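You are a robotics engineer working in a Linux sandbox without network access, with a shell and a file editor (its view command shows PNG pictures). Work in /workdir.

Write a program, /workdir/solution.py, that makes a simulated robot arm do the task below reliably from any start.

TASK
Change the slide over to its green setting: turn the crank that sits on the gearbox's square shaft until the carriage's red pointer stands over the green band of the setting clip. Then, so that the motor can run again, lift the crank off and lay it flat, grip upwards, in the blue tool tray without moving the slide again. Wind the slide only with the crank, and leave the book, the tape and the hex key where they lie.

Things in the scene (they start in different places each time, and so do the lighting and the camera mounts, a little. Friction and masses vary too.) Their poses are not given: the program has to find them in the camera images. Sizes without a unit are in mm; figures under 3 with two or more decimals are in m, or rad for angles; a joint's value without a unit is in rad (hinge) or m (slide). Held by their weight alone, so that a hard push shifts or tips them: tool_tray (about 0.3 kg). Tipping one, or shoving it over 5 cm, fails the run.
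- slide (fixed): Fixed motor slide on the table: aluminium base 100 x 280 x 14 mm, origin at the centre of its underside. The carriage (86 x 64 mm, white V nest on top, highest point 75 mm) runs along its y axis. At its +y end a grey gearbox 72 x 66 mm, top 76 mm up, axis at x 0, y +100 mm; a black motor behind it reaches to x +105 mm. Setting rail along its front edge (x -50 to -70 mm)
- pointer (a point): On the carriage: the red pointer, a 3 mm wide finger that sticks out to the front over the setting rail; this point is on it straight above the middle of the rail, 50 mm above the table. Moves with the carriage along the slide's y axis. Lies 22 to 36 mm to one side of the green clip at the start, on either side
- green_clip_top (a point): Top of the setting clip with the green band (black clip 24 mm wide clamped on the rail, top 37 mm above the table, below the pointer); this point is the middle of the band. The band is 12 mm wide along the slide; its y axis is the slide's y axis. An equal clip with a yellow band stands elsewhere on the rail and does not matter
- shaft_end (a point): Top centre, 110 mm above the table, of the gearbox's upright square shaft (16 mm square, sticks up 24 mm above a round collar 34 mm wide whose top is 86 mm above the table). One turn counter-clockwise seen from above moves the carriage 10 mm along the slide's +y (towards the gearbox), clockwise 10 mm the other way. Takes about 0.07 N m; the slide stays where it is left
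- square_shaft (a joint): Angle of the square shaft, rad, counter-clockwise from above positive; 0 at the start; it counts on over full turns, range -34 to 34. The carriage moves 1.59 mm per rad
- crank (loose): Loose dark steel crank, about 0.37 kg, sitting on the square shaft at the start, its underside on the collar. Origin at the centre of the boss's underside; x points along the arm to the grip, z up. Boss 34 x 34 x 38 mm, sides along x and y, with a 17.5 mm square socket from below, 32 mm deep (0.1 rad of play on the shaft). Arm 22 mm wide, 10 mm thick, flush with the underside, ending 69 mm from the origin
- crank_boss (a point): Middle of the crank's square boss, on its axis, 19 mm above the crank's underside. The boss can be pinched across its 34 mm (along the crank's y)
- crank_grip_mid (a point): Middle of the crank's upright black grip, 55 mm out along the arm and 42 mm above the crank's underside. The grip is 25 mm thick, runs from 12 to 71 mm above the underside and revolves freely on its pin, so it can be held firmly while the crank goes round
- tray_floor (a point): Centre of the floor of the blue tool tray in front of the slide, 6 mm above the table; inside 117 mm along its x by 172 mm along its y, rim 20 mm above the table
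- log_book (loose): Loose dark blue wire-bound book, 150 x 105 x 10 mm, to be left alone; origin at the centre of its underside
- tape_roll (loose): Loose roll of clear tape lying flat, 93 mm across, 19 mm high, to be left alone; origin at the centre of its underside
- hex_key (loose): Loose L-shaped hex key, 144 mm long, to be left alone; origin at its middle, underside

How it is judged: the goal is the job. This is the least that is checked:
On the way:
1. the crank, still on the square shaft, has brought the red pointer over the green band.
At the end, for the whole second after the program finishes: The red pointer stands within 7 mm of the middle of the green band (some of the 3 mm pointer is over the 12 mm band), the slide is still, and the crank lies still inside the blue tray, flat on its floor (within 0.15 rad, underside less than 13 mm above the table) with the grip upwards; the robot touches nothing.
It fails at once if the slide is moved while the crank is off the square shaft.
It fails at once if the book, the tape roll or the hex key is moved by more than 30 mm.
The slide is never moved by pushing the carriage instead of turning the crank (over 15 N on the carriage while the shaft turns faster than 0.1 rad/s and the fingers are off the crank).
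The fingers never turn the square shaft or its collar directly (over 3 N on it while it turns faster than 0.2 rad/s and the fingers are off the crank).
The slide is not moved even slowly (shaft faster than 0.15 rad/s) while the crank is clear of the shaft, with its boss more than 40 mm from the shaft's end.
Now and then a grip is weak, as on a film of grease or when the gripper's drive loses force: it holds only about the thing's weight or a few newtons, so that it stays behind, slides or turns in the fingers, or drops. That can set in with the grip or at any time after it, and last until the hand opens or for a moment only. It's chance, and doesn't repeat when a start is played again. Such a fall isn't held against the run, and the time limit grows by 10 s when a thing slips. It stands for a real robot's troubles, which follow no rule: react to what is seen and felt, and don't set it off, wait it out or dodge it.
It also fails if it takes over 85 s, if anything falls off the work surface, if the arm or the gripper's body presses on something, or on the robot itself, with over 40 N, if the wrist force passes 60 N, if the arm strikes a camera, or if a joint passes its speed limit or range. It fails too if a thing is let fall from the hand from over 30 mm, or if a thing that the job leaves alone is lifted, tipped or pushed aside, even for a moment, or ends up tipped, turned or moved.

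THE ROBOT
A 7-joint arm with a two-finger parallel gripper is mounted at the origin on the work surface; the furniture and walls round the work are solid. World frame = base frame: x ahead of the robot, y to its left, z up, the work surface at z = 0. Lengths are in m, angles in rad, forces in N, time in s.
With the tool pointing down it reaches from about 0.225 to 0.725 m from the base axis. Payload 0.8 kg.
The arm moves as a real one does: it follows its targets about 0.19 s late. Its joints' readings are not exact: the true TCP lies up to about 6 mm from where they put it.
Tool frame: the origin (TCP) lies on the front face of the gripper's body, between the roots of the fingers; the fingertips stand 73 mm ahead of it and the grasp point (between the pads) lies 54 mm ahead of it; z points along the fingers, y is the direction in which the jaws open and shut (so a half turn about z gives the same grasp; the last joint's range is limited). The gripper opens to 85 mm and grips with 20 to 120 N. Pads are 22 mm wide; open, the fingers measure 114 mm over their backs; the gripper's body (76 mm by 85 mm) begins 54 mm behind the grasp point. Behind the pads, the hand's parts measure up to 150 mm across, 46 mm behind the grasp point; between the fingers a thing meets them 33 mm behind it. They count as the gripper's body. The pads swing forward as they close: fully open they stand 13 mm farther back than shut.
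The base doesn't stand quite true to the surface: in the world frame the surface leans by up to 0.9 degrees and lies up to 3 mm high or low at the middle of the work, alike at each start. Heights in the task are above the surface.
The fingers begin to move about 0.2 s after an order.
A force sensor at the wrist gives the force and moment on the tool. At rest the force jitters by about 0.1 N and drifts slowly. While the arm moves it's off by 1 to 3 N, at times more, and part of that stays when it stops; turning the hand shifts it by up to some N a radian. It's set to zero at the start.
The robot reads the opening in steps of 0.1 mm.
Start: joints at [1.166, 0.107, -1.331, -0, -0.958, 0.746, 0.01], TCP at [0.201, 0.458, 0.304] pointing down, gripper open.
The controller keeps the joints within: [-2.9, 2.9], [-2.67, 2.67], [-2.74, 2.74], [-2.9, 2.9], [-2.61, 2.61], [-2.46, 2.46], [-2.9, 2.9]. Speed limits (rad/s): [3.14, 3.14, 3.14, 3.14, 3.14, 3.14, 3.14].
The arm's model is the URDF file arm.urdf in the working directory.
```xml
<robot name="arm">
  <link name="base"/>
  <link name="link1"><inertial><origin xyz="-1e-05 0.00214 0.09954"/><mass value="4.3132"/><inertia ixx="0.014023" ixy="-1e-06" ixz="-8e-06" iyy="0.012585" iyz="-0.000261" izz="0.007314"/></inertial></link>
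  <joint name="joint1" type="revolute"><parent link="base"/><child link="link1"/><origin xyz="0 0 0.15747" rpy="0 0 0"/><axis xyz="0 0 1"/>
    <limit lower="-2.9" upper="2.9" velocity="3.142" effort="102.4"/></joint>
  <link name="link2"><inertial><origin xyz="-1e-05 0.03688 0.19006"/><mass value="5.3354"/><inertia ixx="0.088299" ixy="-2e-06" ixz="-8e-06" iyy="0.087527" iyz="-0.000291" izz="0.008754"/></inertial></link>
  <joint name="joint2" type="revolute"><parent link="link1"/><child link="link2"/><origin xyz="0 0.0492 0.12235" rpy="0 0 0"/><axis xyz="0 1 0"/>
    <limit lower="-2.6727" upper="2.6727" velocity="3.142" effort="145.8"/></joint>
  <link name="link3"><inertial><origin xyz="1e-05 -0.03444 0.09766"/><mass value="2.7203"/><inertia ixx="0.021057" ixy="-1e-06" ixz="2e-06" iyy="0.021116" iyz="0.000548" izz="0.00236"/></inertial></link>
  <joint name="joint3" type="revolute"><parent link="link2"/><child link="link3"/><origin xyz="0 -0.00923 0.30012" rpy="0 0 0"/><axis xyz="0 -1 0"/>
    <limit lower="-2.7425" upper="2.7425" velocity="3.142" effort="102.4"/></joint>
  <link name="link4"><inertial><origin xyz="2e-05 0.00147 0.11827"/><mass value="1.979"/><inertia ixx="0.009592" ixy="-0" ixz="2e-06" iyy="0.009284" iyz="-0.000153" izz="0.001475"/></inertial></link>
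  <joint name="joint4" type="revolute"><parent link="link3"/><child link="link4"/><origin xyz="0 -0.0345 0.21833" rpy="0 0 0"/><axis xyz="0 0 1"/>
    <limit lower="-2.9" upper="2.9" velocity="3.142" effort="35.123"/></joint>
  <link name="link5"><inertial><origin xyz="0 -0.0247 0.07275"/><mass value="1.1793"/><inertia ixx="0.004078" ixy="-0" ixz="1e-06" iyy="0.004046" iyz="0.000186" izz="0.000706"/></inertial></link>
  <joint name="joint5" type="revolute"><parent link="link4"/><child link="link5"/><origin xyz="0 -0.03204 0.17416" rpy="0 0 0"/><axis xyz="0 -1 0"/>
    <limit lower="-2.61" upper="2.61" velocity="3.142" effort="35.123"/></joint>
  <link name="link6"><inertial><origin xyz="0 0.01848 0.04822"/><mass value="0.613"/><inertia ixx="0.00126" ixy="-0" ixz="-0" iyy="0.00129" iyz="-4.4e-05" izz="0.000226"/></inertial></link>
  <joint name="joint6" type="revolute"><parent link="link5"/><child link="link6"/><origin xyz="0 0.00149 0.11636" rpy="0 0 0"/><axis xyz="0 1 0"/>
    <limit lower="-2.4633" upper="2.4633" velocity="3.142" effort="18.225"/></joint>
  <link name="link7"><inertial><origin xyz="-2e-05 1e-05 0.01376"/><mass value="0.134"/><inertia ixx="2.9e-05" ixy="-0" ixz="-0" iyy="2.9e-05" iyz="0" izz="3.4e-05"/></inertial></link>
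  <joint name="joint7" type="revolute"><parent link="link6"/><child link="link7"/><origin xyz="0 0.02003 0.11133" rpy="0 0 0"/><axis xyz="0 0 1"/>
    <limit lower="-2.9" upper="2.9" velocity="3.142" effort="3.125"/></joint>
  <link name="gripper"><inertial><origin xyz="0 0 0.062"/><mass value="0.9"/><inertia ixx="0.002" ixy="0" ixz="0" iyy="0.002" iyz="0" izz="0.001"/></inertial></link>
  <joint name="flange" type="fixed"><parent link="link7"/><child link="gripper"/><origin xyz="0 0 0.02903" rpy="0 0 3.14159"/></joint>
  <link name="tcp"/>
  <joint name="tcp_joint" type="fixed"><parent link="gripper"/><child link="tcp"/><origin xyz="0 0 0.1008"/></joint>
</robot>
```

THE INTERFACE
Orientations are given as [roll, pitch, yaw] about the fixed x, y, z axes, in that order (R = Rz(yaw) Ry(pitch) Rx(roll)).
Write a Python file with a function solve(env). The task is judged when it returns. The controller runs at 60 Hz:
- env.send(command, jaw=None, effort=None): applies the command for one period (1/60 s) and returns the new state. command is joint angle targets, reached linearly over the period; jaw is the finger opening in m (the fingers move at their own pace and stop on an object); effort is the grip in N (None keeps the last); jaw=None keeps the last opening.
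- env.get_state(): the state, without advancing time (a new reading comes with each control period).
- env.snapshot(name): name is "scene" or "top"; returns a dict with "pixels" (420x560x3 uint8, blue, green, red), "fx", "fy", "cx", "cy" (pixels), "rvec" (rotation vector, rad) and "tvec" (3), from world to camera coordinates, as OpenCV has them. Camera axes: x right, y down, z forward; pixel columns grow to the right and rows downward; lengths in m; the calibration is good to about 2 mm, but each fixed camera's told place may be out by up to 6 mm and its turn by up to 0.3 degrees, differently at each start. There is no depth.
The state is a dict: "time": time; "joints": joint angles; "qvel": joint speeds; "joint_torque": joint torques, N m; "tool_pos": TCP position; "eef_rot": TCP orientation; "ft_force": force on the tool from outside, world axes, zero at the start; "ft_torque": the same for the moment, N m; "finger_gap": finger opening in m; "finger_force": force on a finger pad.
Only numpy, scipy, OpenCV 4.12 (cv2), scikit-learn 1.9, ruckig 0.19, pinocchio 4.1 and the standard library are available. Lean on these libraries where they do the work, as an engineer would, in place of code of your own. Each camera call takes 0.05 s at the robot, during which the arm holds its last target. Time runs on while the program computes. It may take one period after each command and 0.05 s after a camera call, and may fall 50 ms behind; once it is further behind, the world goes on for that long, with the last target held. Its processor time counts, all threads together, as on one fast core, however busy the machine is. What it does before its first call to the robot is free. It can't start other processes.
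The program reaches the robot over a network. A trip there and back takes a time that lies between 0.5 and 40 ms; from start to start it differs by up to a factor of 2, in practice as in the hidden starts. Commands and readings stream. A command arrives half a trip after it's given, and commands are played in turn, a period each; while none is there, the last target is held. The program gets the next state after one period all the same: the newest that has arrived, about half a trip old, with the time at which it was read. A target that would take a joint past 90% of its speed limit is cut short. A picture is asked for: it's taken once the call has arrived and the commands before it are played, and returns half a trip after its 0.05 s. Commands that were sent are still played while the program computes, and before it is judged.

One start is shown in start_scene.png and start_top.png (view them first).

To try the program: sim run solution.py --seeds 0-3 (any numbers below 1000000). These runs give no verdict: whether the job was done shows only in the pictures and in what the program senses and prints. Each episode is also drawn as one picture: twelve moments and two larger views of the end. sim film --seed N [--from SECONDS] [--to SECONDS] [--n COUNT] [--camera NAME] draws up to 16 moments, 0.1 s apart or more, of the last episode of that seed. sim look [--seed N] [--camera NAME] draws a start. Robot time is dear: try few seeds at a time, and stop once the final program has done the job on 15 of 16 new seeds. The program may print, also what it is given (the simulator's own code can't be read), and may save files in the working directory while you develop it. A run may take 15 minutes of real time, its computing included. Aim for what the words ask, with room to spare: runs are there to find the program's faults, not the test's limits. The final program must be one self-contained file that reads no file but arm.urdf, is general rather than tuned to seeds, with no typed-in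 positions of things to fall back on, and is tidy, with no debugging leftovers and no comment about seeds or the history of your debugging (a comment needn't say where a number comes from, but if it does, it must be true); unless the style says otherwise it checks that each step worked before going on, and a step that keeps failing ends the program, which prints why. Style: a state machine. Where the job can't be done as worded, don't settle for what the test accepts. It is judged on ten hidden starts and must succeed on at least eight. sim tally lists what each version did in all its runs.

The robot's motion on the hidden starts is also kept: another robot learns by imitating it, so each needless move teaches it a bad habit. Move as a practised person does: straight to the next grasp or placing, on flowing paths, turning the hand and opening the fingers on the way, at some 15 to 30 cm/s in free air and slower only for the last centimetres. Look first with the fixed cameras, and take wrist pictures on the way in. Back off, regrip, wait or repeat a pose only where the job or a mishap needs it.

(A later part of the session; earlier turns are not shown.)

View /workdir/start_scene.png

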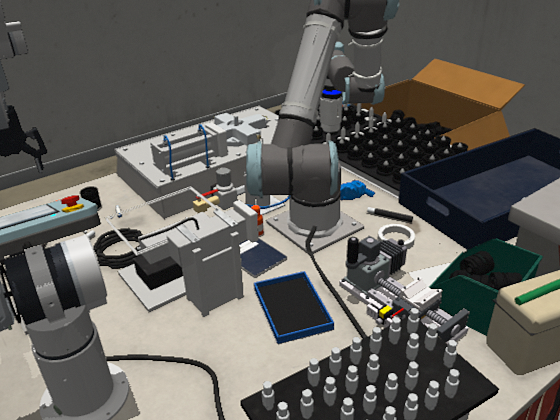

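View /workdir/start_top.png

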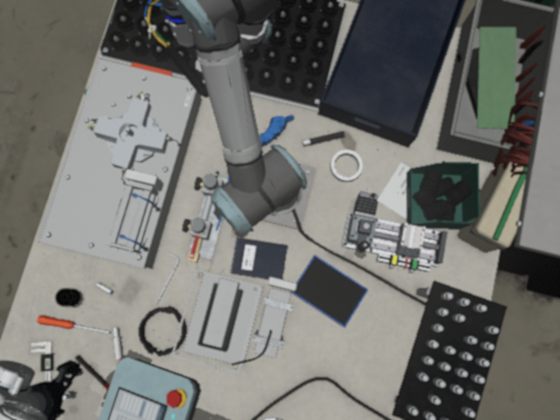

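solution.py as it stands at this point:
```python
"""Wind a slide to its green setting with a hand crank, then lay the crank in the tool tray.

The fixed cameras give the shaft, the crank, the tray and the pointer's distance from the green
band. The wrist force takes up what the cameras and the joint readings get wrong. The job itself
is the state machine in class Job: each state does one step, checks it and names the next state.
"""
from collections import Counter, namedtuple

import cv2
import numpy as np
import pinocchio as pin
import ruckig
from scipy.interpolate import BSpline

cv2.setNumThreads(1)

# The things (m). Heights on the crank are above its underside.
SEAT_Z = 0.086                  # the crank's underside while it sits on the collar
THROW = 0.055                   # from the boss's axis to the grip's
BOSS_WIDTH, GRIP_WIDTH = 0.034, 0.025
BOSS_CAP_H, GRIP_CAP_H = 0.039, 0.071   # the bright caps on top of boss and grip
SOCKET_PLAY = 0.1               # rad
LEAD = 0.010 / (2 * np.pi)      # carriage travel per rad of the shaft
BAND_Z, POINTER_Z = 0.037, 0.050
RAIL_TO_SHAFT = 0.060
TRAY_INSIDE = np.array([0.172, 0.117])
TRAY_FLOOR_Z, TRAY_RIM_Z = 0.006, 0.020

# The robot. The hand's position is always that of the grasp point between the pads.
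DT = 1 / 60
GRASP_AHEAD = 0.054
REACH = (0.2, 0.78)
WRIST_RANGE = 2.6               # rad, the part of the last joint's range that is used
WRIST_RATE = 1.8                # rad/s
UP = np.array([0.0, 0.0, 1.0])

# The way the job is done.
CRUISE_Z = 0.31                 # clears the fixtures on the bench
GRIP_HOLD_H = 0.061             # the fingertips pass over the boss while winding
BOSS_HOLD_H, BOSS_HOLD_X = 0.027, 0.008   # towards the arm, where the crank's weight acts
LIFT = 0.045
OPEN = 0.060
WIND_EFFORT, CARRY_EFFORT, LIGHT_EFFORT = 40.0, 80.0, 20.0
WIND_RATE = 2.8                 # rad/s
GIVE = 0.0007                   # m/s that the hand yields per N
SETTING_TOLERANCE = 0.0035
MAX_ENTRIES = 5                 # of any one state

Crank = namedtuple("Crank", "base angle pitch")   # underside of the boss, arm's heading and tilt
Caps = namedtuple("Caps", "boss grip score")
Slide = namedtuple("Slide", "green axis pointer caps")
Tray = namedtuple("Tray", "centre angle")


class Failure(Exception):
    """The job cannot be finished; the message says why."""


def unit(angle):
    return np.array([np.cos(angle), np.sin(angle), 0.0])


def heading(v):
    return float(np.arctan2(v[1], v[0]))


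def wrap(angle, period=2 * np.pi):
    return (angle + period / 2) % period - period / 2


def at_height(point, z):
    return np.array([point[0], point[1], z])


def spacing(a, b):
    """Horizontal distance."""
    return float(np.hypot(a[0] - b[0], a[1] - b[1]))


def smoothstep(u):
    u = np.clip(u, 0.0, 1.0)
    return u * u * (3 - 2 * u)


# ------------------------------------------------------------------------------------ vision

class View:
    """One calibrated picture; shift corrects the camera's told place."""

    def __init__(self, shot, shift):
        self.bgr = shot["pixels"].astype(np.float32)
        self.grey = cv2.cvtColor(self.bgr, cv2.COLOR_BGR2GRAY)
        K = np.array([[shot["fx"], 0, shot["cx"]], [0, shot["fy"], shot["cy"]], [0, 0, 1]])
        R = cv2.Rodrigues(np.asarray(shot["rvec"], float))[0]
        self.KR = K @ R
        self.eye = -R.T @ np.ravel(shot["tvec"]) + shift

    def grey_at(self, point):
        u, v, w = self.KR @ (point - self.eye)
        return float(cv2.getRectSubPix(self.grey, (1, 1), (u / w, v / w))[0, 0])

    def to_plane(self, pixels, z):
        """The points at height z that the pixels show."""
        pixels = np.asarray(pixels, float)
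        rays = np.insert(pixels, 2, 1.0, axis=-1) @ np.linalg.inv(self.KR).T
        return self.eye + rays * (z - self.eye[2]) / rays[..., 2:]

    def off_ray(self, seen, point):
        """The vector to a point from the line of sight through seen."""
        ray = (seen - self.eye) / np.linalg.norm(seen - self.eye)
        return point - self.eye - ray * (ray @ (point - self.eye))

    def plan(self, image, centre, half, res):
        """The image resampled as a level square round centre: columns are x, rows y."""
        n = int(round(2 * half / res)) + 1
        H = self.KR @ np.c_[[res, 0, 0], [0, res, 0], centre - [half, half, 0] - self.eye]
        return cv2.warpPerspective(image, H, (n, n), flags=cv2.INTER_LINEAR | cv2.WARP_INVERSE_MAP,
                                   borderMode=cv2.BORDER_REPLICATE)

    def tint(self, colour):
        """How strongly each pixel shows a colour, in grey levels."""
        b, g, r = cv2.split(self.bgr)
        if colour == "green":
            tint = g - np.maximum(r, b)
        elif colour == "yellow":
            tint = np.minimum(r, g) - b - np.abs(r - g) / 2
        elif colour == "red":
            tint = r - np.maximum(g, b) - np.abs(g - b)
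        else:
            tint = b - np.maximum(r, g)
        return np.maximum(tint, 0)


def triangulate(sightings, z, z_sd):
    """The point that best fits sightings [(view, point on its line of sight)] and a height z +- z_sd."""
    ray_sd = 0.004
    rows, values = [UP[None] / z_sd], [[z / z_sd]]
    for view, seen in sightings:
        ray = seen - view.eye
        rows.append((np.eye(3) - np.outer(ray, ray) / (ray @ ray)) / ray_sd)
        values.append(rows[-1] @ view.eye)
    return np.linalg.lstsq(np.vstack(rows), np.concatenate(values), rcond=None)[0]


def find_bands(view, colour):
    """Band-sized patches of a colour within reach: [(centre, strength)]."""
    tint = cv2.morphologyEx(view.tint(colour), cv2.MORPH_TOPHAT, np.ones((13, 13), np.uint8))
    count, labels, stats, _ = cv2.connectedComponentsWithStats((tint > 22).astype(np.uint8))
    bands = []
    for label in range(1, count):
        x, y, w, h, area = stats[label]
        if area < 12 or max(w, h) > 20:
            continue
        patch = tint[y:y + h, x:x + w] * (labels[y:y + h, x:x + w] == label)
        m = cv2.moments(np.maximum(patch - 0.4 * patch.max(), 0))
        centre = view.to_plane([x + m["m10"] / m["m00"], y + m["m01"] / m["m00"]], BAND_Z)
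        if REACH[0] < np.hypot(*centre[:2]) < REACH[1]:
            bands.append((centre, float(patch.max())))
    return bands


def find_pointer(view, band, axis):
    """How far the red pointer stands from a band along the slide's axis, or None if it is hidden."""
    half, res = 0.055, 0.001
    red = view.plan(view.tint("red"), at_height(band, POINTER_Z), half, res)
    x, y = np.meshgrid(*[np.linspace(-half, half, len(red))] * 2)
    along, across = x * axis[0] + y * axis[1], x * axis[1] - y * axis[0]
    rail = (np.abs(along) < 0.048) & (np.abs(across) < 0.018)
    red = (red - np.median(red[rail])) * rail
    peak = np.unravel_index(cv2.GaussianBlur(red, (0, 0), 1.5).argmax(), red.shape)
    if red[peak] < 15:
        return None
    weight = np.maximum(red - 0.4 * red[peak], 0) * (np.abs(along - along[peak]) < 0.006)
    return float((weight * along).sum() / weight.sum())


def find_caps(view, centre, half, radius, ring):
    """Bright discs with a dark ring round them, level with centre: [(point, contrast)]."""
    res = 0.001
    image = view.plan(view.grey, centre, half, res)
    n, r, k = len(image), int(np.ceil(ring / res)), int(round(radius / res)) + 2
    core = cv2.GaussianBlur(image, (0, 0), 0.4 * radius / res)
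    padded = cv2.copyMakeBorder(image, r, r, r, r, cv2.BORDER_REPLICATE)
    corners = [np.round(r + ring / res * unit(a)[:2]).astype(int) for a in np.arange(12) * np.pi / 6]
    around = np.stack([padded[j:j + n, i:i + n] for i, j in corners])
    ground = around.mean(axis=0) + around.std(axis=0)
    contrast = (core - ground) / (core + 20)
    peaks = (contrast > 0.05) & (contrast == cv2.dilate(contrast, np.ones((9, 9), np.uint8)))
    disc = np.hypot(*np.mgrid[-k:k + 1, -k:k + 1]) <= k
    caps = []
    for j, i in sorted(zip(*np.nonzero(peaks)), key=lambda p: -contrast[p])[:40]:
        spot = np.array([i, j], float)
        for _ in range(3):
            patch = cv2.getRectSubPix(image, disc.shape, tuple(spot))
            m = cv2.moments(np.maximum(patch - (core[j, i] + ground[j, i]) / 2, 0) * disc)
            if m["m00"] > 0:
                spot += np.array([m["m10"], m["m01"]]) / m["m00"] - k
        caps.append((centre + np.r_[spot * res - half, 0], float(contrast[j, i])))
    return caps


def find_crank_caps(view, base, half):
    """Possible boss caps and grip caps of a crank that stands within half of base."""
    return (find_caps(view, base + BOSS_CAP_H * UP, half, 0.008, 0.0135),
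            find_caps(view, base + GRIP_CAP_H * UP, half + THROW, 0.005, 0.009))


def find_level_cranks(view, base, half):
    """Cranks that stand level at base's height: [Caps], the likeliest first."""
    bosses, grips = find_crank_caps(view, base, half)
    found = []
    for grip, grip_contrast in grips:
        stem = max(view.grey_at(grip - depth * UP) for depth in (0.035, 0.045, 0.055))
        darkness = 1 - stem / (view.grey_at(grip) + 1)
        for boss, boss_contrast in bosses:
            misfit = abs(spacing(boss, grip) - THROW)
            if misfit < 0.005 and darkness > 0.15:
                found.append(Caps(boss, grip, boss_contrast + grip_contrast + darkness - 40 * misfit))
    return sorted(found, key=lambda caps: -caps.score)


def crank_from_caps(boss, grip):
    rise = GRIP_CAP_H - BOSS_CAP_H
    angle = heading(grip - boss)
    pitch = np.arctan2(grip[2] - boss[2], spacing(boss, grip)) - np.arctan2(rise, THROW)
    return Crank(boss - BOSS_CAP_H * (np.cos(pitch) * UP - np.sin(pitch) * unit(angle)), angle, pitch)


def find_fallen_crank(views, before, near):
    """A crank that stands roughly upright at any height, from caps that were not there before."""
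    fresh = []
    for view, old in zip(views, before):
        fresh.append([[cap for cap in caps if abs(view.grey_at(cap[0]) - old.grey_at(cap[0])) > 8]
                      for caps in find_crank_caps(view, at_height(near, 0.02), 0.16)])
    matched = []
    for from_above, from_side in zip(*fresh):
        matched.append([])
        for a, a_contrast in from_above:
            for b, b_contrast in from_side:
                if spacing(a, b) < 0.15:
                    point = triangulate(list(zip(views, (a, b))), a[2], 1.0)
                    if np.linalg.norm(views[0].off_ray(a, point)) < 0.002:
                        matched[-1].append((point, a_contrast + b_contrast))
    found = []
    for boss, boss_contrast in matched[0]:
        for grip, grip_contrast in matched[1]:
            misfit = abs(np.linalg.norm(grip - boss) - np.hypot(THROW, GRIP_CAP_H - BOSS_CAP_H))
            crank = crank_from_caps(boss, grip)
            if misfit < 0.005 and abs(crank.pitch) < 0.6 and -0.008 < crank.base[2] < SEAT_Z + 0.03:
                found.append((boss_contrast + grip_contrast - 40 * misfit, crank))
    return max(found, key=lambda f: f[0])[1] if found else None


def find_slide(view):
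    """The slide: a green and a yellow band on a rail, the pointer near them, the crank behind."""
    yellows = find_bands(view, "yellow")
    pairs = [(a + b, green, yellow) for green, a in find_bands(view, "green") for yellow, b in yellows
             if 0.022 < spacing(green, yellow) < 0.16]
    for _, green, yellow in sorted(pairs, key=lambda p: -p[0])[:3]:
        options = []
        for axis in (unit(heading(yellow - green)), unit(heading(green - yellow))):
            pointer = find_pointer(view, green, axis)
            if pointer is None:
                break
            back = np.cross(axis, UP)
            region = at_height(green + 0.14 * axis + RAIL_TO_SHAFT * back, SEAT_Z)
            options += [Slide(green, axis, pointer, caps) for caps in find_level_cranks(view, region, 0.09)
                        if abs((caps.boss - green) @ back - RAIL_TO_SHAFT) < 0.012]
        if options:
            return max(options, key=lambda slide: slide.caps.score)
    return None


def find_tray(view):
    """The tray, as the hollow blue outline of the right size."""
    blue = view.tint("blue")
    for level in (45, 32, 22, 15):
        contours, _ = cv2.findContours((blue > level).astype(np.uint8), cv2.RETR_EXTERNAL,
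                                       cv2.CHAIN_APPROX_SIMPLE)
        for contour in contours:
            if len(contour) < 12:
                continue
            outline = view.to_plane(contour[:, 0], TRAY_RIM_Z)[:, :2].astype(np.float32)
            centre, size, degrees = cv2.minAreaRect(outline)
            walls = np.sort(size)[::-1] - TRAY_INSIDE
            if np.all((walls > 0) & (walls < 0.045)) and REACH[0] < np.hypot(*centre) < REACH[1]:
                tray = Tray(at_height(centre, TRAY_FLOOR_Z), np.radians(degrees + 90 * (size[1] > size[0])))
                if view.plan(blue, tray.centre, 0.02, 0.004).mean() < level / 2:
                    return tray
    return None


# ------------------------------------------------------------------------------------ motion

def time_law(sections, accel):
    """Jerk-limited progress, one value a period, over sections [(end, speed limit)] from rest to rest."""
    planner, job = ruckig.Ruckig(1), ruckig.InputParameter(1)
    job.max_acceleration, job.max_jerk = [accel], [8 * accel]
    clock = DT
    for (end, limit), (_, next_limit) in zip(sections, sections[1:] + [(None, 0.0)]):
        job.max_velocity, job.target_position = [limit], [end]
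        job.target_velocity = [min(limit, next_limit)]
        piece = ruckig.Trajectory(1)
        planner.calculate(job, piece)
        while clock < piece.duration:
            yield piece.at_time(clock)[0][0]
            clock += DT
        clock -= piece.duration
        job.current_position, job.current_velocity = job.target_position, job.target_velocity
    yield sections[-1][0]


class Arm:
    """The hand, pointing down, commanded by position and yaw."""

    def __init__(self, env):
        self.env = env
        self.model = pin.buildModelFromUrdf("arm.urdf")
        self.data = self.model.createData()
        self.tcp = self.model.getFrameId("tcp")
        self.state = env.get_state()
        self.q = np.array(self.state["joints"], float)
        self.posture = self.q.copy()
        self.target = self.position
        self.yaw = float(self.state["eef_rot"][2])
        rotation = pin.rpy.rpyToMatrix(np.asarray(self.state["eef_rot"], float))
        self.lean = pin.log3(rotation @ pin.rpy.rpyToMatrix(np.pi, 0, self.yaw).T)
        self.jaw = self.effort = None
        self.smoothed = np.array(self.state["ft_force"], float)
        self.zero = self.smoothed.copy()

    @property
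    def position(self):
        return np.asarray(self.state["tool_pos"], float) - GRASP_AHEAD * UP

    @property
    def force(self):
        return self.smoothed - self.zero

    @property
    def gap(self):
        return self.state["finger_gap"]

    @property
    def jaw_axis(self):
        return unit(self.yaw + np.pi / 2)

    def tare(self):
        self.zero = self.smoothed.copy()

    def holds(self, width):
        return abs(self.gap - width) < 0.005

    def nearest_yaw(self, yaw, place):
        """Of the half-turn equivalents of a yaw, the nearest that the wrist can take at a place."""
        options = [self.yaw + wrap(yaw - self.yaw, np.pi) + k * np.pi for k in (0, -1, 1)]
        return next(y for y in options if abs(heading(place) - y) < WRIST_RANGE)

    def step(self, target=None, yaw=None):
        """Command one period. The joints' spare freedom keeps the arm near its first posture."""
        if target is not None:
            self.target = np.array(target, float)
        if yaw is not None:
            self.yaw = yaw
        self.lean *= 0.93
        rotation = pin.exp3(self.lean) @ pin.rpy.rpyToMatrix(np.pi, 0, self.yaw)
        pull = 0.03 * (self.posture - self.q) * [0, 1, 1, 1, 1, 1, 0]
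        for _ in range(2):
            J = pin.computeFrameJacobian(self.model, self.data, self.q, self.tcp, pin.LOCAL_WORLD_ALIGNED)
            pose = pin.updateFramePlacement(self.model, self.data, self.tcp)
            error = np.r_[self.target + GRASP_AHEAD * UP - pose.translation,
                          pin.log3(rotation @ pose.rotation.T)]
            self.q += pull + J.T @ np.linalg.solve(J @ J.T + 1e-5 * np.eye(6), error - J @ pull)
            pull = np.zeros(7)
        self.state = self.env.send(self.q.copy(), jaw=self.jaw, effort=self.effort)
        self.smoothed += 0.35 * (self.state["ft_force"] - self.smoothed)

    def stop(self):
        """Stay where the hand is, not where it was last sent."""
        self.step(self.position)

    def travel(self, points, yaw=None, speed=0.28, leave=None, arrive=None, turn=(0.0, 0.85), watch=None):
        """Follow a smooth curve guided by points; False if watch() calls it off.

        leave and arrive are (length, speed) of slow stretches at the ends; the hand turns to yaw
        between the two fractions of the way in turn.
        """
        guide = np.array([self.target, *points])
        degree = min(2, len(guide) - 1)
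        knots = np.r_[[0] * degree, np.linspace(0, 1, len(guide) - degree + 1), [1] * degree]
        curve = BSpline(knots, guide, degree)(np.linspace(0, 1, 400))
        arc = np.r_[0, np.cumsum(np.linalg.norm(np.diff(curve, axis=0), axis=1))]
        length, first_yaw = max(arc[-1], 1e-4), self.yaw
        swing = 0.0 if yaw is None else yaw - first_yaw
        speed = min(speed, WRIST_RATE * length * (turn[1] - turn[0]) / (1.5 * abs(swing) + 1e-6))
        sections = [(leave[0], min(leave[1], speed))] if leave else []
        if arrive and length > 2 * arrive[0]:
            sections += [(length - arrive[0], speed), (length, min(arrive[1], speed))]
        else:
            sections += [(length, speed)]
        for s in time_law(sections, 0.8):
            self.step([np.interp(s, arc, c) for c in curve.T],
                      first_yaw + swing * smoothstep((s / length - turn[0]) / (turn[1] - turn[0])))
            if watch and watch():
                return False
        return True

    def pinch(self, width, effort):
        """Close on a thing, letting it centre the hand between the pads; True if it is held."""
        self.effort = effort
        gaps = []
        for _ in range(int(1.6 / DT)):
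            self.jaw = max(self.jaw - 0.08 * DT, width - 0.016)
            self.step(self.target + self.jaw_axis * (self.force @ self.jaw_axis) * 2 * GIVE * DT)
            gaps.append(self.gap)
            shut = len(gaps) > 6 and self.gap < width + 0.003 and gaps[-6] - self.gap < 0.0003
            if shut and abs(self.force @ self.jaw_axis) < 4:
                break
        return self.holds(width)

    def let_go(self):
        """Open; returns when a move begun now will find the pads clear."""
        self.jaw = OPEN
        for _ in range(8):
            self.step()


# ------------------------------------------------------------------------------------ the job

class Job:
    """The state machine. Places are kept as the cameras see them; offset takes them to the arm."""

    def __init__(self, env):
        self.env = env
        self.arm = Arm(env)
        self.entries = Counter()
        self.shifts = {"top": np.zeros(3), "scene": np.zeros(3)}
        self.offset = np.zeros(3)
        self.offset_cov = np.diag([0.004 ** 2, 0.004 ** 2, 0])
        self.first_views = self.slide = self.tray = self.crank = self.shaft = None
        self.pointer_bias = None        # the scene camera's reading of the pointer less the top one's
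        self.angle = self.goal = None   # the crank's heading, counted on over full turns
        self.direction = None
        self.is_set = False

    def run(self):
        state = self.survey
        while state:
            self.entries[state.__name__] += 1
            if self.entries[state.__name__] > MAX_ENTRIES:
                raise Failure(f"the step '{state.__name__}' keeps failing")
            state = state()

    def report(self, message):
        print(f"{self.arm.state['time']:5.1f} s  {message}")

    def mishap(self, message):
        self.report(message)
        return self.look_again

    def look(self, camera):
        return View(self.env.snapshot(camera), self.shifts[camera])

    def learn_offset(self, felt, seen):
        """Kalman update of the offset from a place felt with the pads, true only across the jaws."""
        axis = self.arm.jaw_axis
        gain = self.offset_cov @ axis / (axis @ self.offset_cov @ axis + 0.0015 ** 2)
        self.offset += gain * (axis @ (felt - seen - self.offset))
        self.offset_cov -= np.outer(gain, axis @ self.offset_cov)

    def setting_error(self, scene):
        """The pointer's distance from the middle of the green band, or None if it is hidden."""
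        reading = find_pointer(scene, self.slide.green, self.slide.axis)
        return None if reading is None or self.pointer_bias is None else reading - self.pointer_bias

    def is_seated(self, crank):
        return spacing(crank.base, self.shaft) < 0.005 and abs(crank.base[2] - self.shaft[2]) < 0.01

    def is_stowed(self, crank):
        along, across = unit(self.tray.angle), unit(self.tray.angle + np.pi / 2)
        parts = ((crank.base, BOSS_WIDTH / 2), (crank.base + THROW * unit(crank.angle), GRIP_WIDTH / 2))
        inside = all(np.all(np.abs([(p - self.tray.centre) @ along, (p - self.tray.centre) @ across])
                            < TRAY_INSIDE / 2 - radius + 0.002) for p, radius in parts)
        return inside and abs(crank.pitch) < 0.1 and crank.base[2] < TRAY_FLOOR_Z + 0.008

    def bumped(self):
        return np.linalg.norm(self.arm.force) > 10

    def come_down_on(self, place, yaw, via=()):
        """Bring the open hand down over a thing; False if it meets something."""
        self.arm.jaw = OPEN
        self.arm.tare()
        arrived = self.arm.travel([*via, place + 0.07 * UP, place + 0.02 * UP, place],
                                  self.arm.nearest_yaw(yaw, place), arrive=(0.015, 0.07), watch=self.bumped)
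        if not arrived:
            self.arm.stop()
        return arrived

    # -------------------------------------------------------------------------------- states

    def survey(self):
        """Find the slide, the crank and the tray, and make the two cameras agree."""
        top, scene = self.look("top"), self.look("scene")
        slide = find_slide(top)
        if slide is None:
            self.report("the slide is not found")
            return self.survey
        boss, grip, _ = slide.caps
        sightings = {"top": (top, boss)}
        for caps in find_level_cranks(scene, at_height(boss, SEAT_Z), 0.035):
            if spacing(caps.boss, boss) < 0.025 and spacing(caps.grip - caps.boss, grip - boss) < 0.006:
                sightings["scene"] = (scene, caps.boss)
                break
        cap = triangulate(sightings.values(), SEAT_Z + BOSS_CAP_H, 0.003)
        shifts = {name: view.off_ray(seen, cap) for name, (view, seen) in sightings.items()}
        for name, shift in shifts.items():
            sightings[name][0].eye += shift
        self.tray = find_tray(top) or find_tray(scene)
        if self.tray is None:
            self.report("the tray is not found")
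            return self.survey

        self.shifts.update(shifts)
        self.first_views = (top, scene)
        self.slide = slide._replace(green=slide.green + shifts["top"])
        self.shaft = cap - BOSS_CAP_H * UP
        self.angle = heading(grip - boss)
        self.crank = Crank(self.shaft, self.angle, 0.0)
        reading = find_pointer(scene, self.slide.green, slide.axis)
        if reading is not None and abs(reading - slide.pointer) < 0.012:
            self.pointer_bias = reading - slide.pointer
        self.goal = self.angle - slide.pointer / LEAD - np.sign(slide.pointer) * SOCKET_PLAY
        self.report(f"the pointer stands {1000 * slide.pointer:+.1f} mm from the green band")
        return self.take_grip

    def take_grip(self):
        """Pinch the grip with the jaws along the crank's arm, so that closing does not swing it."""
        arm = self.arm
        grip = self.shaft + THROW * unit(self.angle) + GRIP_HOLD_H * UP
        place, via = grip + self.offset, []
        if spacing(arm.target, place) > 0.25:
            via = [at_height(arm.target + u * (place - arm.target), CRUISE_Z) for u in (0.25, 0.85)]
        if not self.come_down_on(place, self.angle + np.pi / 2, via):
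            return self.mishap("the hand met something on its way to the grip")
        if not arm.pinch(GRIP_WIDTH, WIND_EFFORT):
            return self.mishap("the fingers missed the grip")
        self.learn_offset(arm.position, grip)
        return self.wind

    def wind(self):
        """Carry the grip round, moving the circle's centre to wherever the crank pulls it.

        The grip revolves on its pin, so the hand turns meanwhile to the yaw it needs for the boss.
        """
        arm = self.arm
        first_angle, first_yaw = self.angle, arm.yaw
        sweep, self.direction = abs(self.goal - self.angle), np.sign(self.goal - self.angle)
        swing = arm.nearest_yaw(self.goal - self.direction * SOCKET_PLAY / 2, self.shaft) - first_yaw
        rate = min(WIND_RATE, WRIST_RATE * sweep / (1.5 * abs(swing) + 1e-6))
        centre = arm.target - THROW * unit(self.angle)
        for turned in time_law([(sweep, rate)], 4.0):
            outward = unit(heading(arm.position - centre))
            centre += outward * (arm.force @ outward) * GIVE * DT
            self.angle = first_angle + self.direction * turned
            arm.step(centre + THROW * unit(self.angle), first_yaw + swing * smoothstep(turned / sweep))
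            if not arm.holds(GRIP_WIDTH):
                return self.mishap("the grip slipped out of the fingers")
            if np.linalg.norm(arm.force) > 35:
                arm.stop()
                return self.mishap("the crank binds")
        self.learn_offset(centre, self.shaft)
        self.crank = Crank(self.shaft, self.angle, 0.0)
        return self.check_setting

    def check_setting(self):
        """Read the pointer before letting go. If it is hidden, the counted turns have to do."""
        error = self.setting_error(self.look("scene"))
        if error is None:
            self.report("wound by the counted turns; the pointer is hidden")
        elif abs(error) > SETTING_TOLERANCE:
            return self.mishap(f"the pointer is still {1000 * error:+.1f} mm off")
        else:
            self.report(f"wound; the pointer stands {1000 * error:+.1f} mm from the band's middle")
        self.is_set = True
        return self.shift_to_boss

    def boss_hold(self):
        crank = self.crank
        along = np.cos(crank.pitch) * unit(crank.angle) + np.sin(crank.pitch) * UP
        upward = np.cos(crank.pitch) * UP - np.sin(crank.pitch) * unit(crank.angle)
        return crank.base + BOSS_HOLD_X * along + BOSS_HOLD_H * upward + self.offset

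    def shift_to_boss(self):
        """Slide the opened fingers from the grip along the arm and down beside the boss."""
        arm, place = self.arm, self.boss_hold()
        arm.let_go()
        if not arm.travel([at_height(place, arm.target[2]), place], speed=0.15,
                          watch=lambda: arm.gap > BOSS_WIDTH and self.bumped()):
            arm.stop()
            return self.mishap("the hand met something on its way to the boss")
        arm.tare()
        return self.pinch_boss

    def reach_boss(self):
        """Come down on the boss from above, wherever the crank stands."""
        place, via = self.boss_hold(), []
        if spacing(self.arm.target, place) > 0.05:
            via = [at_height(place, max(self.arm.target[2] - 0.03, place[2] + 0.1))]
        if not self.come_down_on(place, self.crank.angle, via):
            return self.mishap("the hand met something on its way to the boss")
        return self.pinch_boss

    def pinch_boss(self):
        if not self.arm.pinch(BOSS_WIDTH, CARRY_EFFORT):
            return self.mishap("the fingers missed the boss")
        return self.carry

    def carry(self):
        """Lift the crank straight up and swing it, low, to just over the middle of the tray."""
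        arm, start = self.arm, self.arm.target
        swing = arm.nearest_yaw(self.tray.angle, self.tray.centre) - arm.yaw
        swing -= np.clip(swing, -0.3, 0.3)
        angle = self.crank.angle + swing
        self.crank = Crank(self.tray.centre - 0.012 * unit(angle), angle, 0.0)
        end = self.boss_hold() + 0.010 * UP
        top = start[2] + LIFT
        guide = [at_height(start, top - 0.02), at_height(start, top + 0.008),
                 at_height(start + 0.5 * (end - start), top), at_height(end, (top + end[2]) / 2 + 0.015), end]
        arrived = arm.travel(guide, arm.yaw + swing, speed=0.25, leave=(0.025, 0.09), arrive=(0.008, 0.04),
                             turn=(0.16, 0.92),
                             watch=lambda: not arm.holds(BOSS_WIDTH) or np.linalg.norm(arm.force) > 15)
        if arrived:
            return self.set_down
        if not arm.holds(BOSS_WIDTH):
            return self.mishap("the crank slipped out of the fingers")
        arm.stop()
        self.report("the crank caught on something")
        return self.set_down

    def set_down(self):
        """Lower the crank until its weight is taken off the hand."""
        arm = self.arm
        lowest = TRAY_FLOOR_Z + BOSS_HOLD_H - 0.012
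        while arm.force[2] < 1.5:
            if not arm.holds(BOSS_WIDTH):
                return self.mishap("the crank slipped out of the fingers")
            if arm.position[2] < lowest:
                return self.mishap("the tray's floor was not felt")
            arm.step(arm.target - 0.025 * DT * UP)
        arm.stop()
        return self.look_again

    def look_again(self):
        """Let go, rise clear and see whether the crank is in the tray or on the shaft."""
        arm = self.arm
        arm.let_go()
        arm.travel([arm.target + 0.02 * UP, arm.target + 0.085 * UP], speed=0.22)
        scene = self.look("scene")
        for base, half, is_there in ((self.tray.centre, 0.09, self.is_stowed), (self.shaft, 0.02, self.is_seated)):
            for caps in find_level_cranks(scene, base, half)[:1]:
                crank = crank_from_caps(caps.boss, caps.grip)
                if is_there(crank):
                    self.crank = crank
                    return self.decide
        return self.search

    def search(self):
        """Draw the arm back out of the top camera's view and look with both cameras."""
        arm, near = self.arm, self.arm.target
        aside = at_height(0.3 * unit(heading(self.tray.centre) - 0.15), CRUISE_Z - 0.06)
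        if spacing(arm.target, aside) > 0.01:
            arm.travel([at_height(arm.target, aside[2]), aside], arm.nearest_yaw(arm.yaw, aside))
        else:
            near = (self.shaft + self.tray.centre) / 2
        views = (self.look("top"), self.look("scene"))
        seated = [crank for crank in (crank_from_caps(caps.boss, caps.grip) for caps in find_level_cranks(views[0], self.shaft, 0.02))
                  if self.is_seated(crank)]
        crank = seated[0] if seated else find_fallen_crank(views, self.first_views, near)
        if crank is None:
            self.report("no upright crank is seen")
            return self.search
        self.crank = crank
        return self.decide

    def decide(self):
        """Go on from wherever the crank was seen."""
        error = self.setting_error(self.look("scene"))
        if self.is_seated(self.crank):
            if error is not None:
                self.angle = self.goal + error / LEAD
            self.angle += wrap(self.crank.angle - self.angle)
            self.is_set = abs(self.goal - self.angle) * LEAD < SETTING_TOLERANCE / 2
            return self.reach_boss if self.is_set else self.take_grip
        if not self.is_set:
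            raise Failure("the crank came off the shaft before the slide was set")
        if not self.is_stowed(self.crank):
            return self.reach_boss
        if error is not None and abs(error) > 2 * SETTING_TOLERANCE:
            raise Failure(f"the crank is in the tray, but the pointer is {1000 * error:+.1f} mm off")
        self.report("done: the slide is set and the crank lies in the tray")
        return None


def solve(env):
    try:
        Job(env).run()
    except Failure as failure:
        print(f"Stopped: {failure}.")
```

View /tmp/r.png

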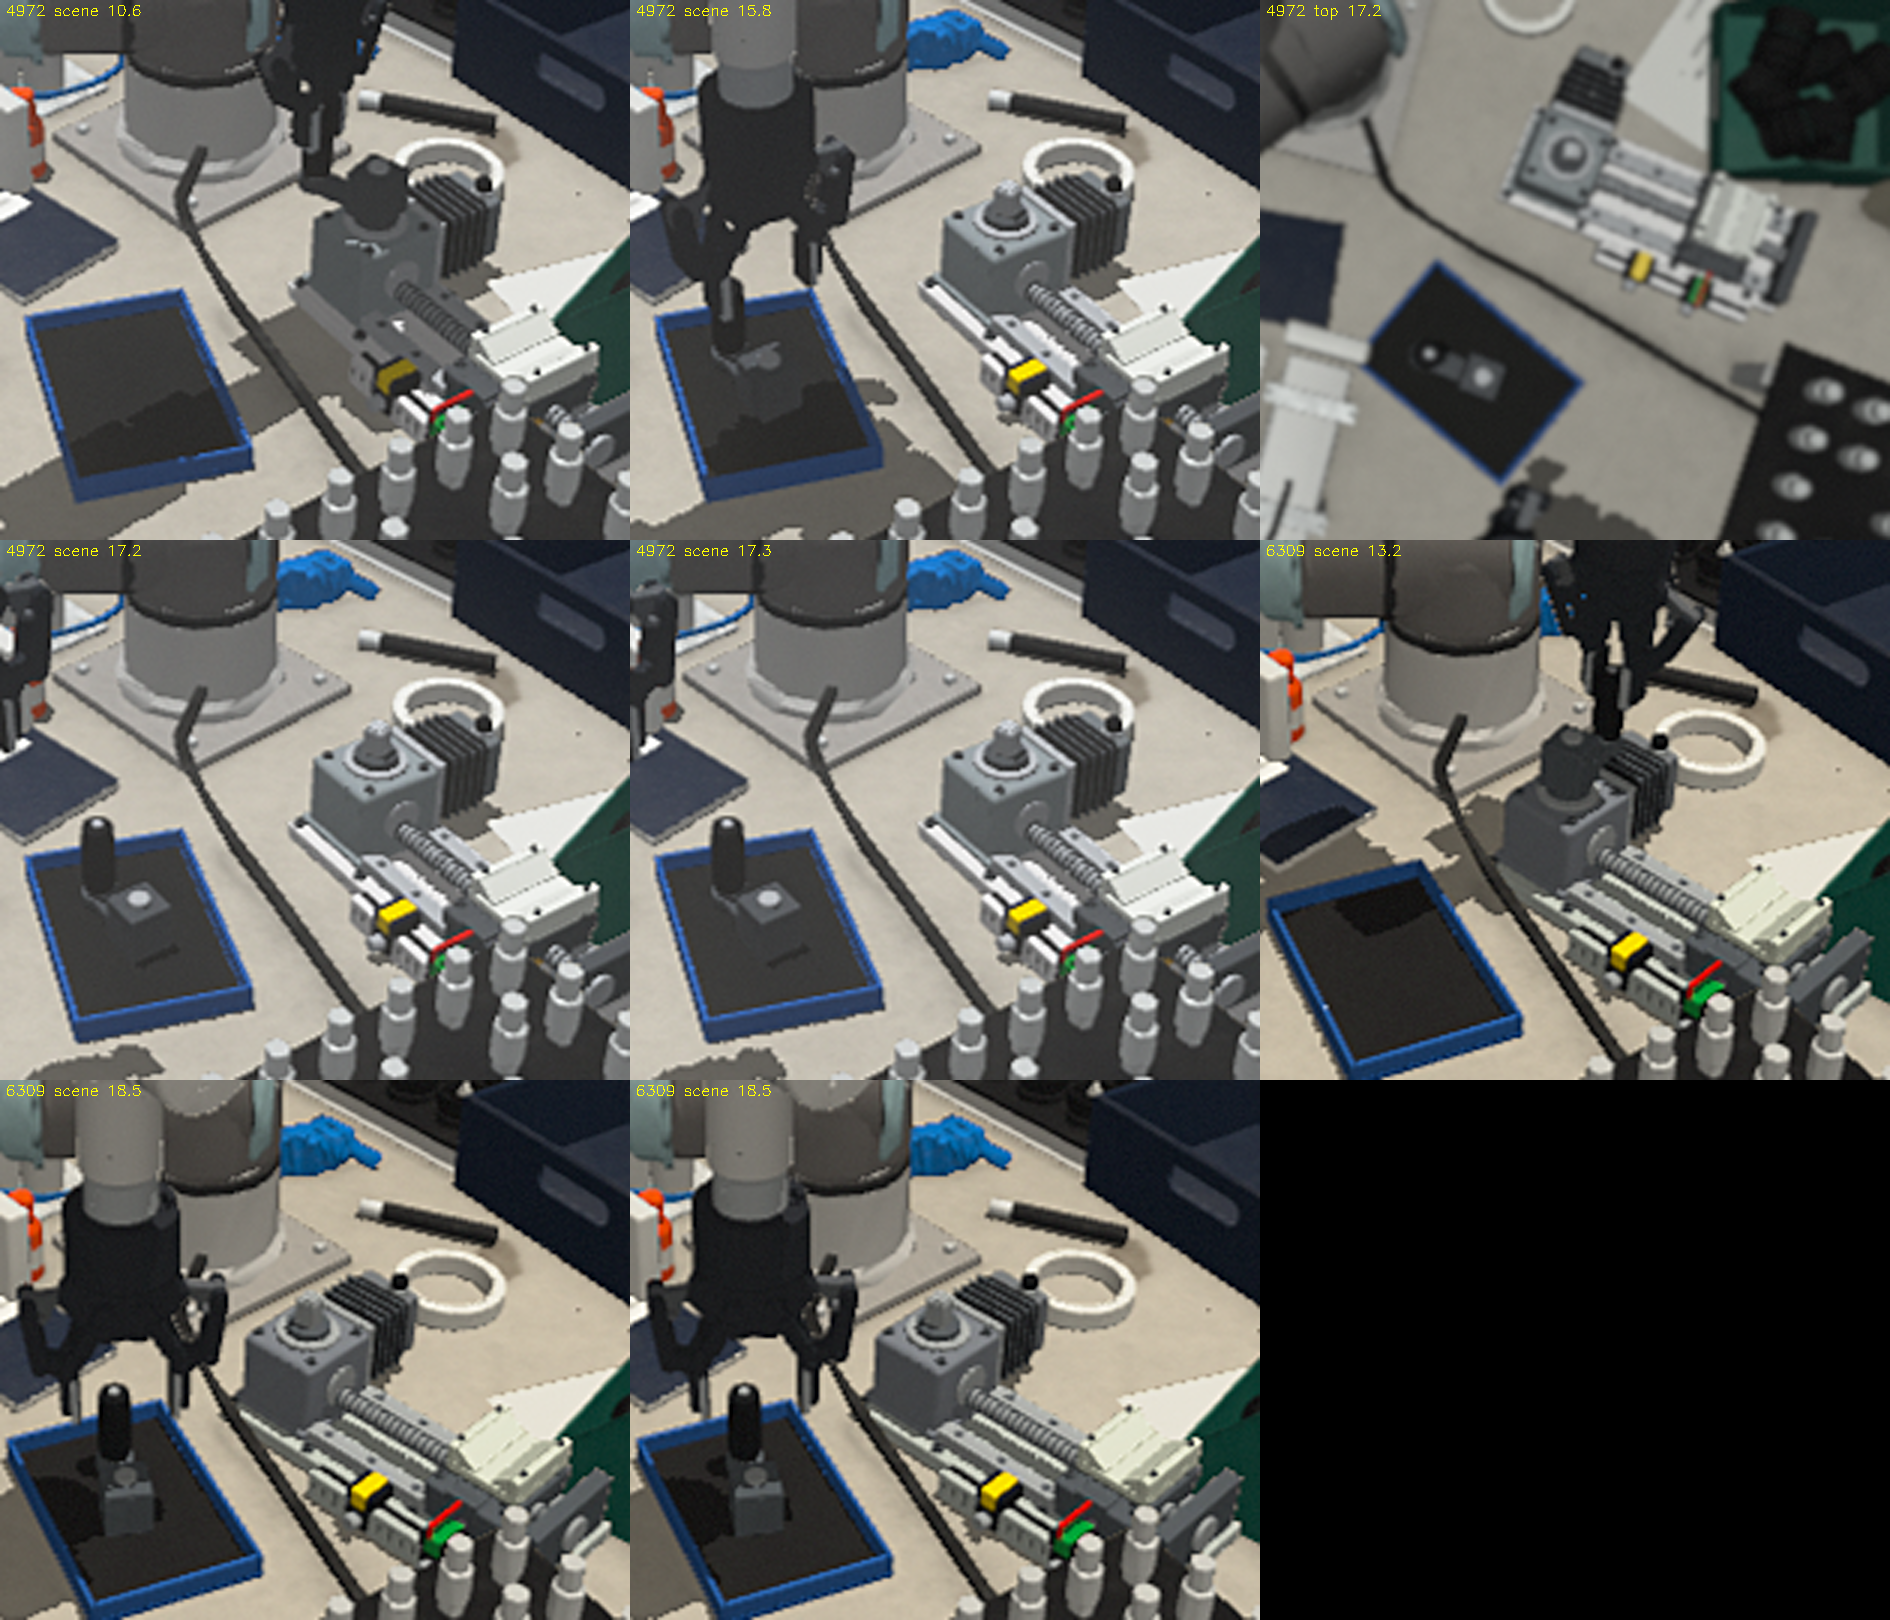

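```bash
cd /workdir; cat > /tmp/ed.py <<'E'
s=open('/workdir/solution.py').read()
def R(a,b):
    global s
    assert s.count(a)==1,(a,s.count(a));s=s.replace(a,b)
def W(): open('/workdir/solution.py','w').write(s)
E
cat > /tmp/e1.py <<'E'
exec(open('/tmp/ed.py').read())
R("WIND_EFFORT, CARRY_EFFORT, LIGHT_EFFORT = 40.0, 80.0, 20.0","EFFORT = 35.0                   # N")
R("def pinch(self, width, effort):","def pinch(self, width):")
R("        self.effort = effort\n","")
R("self.jaw = self.effort = None","self.jaw = None")
R("effort=self.effort","effort=EFFORT")
R(", WIND_EFFORT)",")");R(", CARRY_EFFORT)",")")
R("LIFT = 0.045","LIFT = 0.053")
R('''    def let_go(self):''','''    def let_go(self, jaw):''')
R('''        self.jaw = OPEN
        for _ in range(8):''','''        self.jaw = jaw
        for _ in range(6):''')
R('''        arm.let_go()
        if not arm.travel([at_height(place, arm.target[2]), place], speed=0.15,
''','''        arm.let_go(OPEN)
        yaw = arm.yaw + wrap(self.crank.angle - arm.yaw, np.pi)
        if not arm.travel([at_height(place, arm.target[2]), place], yaw, speed=0.15,
''')
R('''        arm, place = self.arm, self.boss_hold()
''','''        arm = self.arm
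        self.angle += wrap(heading(arm.position - self.shaft - self.offset) - self.angle)
        self.crank = Crank(self.shaft, self.angle - 0.8 * SOCKET_PLAY * self.direction, 0.0)
        place = self.boss_hold()
''')
R('''down beside the boss."""''','''down beside the boss.

        The hand is turned back a little, so that closing frees the socket from the shaft's flanks.
        """''')
R('''        self.crank = Crank(self.shaft, self.angle, 0.0)
        return self.check_setting''','''        return self.check_setting''')
R("self.goal - self.direction * SOCKET_PLAY / 2","self.goal - 1.5 * SOCKET_PLAY * self.direction")
R('''        centre = arm.target - THROW * unit(self.angle)
''','''        centre, radius, level = arm.target - THROW * unit(self.angle), THROW, arm.target[2]
''')
R('''            centre += outward * (arm.force @ outward) * GIVE * DT
''','''            drift = (arm.force @ outward) * GIVE * DT
            centre += drift * outward
            centre[2] = np.clip(centre[2] + (arm.force[2] - 1) * GIVE * DT / 3, level - 0.002, level + 0.004)
            radius = np.clip(radius + drift / 2, THROW - 0.003, THROW + 0.003)
''')
R("arm.step(centre + THROW * unit(self.angle)","arm.step(centre + radius * unit(self.angle)")
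R("moving the circle's centre to wherever the crank pulls it","letting the circle drift to wherever the crank pulls it")
R('''        arm.let_go()
        arm.travel([arm.target + 0.02 * UP, arm.target + 0.085 * UP], speed=0.22)''','''        arm.let_go(min(max(arm.gap, GRIP_WIDTH) + 0.02, OPEN + 0.02))
        arm.travel([arm.target + 0.14 * UP], speed=0.25)''')
R("+ 0.010 * UP","+ 0.008 * UP")
R("arrive=(0.008, 0.04)","arrive=(0.015, 0.06)")
R("arm.force[2] < 1.5","arm.force[2] < 0.5")
R("0.025 * DT","0.02 * DT")
W()
E
python /tmp/e1.py; cat solution.py devtail.py > dev.py; sim run dev.py --seeds 2-9
```

```text
seed 2: ran (18.21 s, 0.06 s of it while the program computed)
  peaks (forces smoothed over 0.04 s; joint_speed as a share of its limit): {'wrist_N': 8.9, 'joint_speed': 0.46}
  printed:
      0.0 s  the pointer stands +26.0 mm from the green band
     11.3 s  wound; the pointer stands -0.1 mm from the band's middle
     16.8 s  done: the slide is set and the crank lies in the tray
    survey@0.0 take_grip@0.0 wind@4.7 check_setting@11.3 shift_to_boss@11.3 pinch_boss@12.3 carry@12.9 set_down@15.1 look_again@15.7 decide@16.8
    offset [ 0.2 -1.5  0. ] shaft [ 0.5958 -0.2474  0.0851] crank-tray [ 5.1 14.2  0. ] 0.27
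    data/r15080161.pkl
seed 3: ran (20.22 s, 0.06 s of it while the program computed)
  peaks (forces smoothed over 0.04 s; joint_speed as a share of its limit): {'wrist_N': 10.03, 'joint_speed': 0.29}
  printed:
      0.0 s  the pointer stands +34.2 mm from the green band
     13.2 s  wound by the counted turns; the pointer is hidden
     18.8 s  done: the slide is set and the crank lies in the tray
    survey@0.0 take_grip@0.0 wind@4.7 check_setting@13.2 shift_to_boss@13.2 pinch_boss@14.2 carry@15.1 set_down@17.2 look_again@17.7 decide@18.8
    offset [ 0.6 -2.4  0. ] shaft [ 0.5769 -0.2531  0.0863] crank-tray [-8.5 -9.3  0. ] -0.42
    data/r15081701.pkl
seed 4: ran (19.33 s, 0.05 s of it while the program computed)
  peaks (forces smoothed over 0.04 s; joint_speed as a share of its limit): {'wrist_N': 12.35, 'joint_speed': 0.3}
  printed:
      0.0 s  the pointer stands +27.7 mm from the green band
     12.5 s  wound; the pointer stands +0.0 mm from the band's middle
     17.9 s  done: the slide is set and the crank lies in the tray
    survey@0.0 take_grip@0.0 wind@5.4 check_setting@12.5 shift_to_boss@12.5 pinch_boss@13.5 carry@14.1 set_down@16.3 look_again@16.8 decide@17.9
    offset [ 6.9 -3.9  0. ] shaft [ 0.6048 -0.238   0.086 ] crank-tray [ 7.5 13.1  0. ] 0.03
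    data/r15082195.pkl
seed 5: ran (18.56 s, 0.06 s of it while the program computed)
  peaks (forces smoothed over 0.04 s; joint_speed as a share of its limit): {'wrist_N': 10.73, 'joint_speed': 0.29}
  printed:
      0.0 s  the pointer stands -28.3 mm from the green band
     11.8 s  wound; the pointer stands -0.2 mm from the band's middle
     17.1 s  done: the slide is set and the crank lies in the tray
    survey@0.0 take_grip@0.0 wind@4.6 check_setting@11.8 shift_to_boss@11.8 pinch_boss@12.7 carry@13.3 set_down@15.5 look_again@16.1 decide@17.1
    offset [4.9 4.6 0. ] shaft [ 0.6016 -0.2211  0.086 ] crank-tray [ -5.1 -16.1   0. ] 0.27
    data/r15079308.pkl
seed 6: ran (19.25 s, 0.1 s of it while the program computed)
  peaks (forces smoothed over 0.04 s; joint_speed as a share of its limit): {'wrist_N': 8.69, 'joint_speed': 0.28}
  printed:
      0.0 s  the pointer stands -31.2 mm from the green band
     12.5 s  wound; the pointer stands -0.0 mm from the band's middle
     17.8 s  done: the slide is set and the crank lies in the tray
    survey@0.0 take_grip@0.0 wind@4.6 check_setting@12.5 shift_to_boss@12.5 pinch_boss@13.4 carry@14.1 set_down@16.2 look_again@16.7 decide@17.8
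    offset [0.5 1.  0. ] shaft [ 0.5959 -0.2457  0.0871] crank-tray [12.2 11.7  0. ] -0.25
    data/r15109046.pkl
seed 7: ran (18.67 s, 0.05 s of it while the program computed)
  peaks (forces smoothed over 0.04 s; joint_speed as a share of its limit): {'wrist_N': 9.13, 'joint_speed': 0.29}
  printed:
      0.0 s  the pointer stands +29.0 mm from the green band
     11.9 s  wound; the pointer stands +0.1 mm from the band's middle
     17.2 s  done: the slide is set and the crank lies in the tray
    survey@0.0 take_grip@0.0 wind@4.5 check_setting@11.9 shift_to_boss@11.9 pinch_boss@12.8 carry@13.4 set_down@15.5 look_again@16.1 decide@17.2
    offset [ 0.2 -3.3  0. ] shaft [ 0.6002 -0.217   0.0847] crank-tray [13.7  7.7  0. ] -0.3
    data/r15107873.pkl
seed 8: ran (18.26 s, 0.05 s of it while the program computed)
  peaks (forces smoothed over 0.04 s; joint_speed as a share of its limit): {'wrist_N': 8.11, 'joint_speed': 0.4}
  printed:
      0.0 s  the pointer stands -27.8 mm from the green band
     11.7 s  wound; the pointer stands -0.3 mm from the band's middle
     16.9 s  done: the slide is set and the crank lies in the tray
    survey@0.0 take_grip@0.0 wind@4.5 check_setting@11.7 shift_to_boss@11.7 pinch_boss@12.6 carry@13.2 set_down@15.2 look_again@15.8 decide@16.9
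    offset [0.9 0.4 0. ] shaft [ 0.58   -0.2104  0.087 ] crank-tray [ -2.2 -14.2   0. ] 0.29
    data/r15112710.pkl
seed 9: ran (20.19 s, 0.11 s of it while the program computed)
  peaks (forces smoothed over 0.04 s; joint_speed as a share of its limit): {'wrist_N': 9.37, 'joint_speed': 0.41}
  printed:
      0.0 s  the pointer stands -35.0 mm from the green band
     13.4 s  wound; the pointer stands +0.0 mm from the band's middle
     18.7 s  done: the slide is set and the crank lies in the tray
    survey@0.0 take_grip@0.0 wind@4.7 check_setting@13.4 shift_to_boss@13.4 pinch_boss@14.3 carry@14.9 set_down@17.1 look_again@17.6 decide@18.7
    offset [-1.1 -1.1  0. ] shaft [ 0.5976 -0.2429  0.0855] crank-tray [-7.4 -2.4  0. ] -0.17
    data/r15113800.pkl
seed 2 drawn, picture: /workdir/pics/film_23_2.png
seed 3 drawn, picture: /workdir/pics/film_23_3.png
seed 4 drawn, picture: /workdir/pics/film_23_4.png
seed 5 drawn, picture: /workdir/pics/film_23_5.png
seed 6 drawn, picture: /workdir/pics/film_23_6.png
seed 7 drawn, picture: /workdir/pics/film_23_7.png
seed 8 drawn, picture: /workdir/pics/film_23_8.png
seed 9 drawn, picture: /workdir/pics/film_23_9.png
8 run
```

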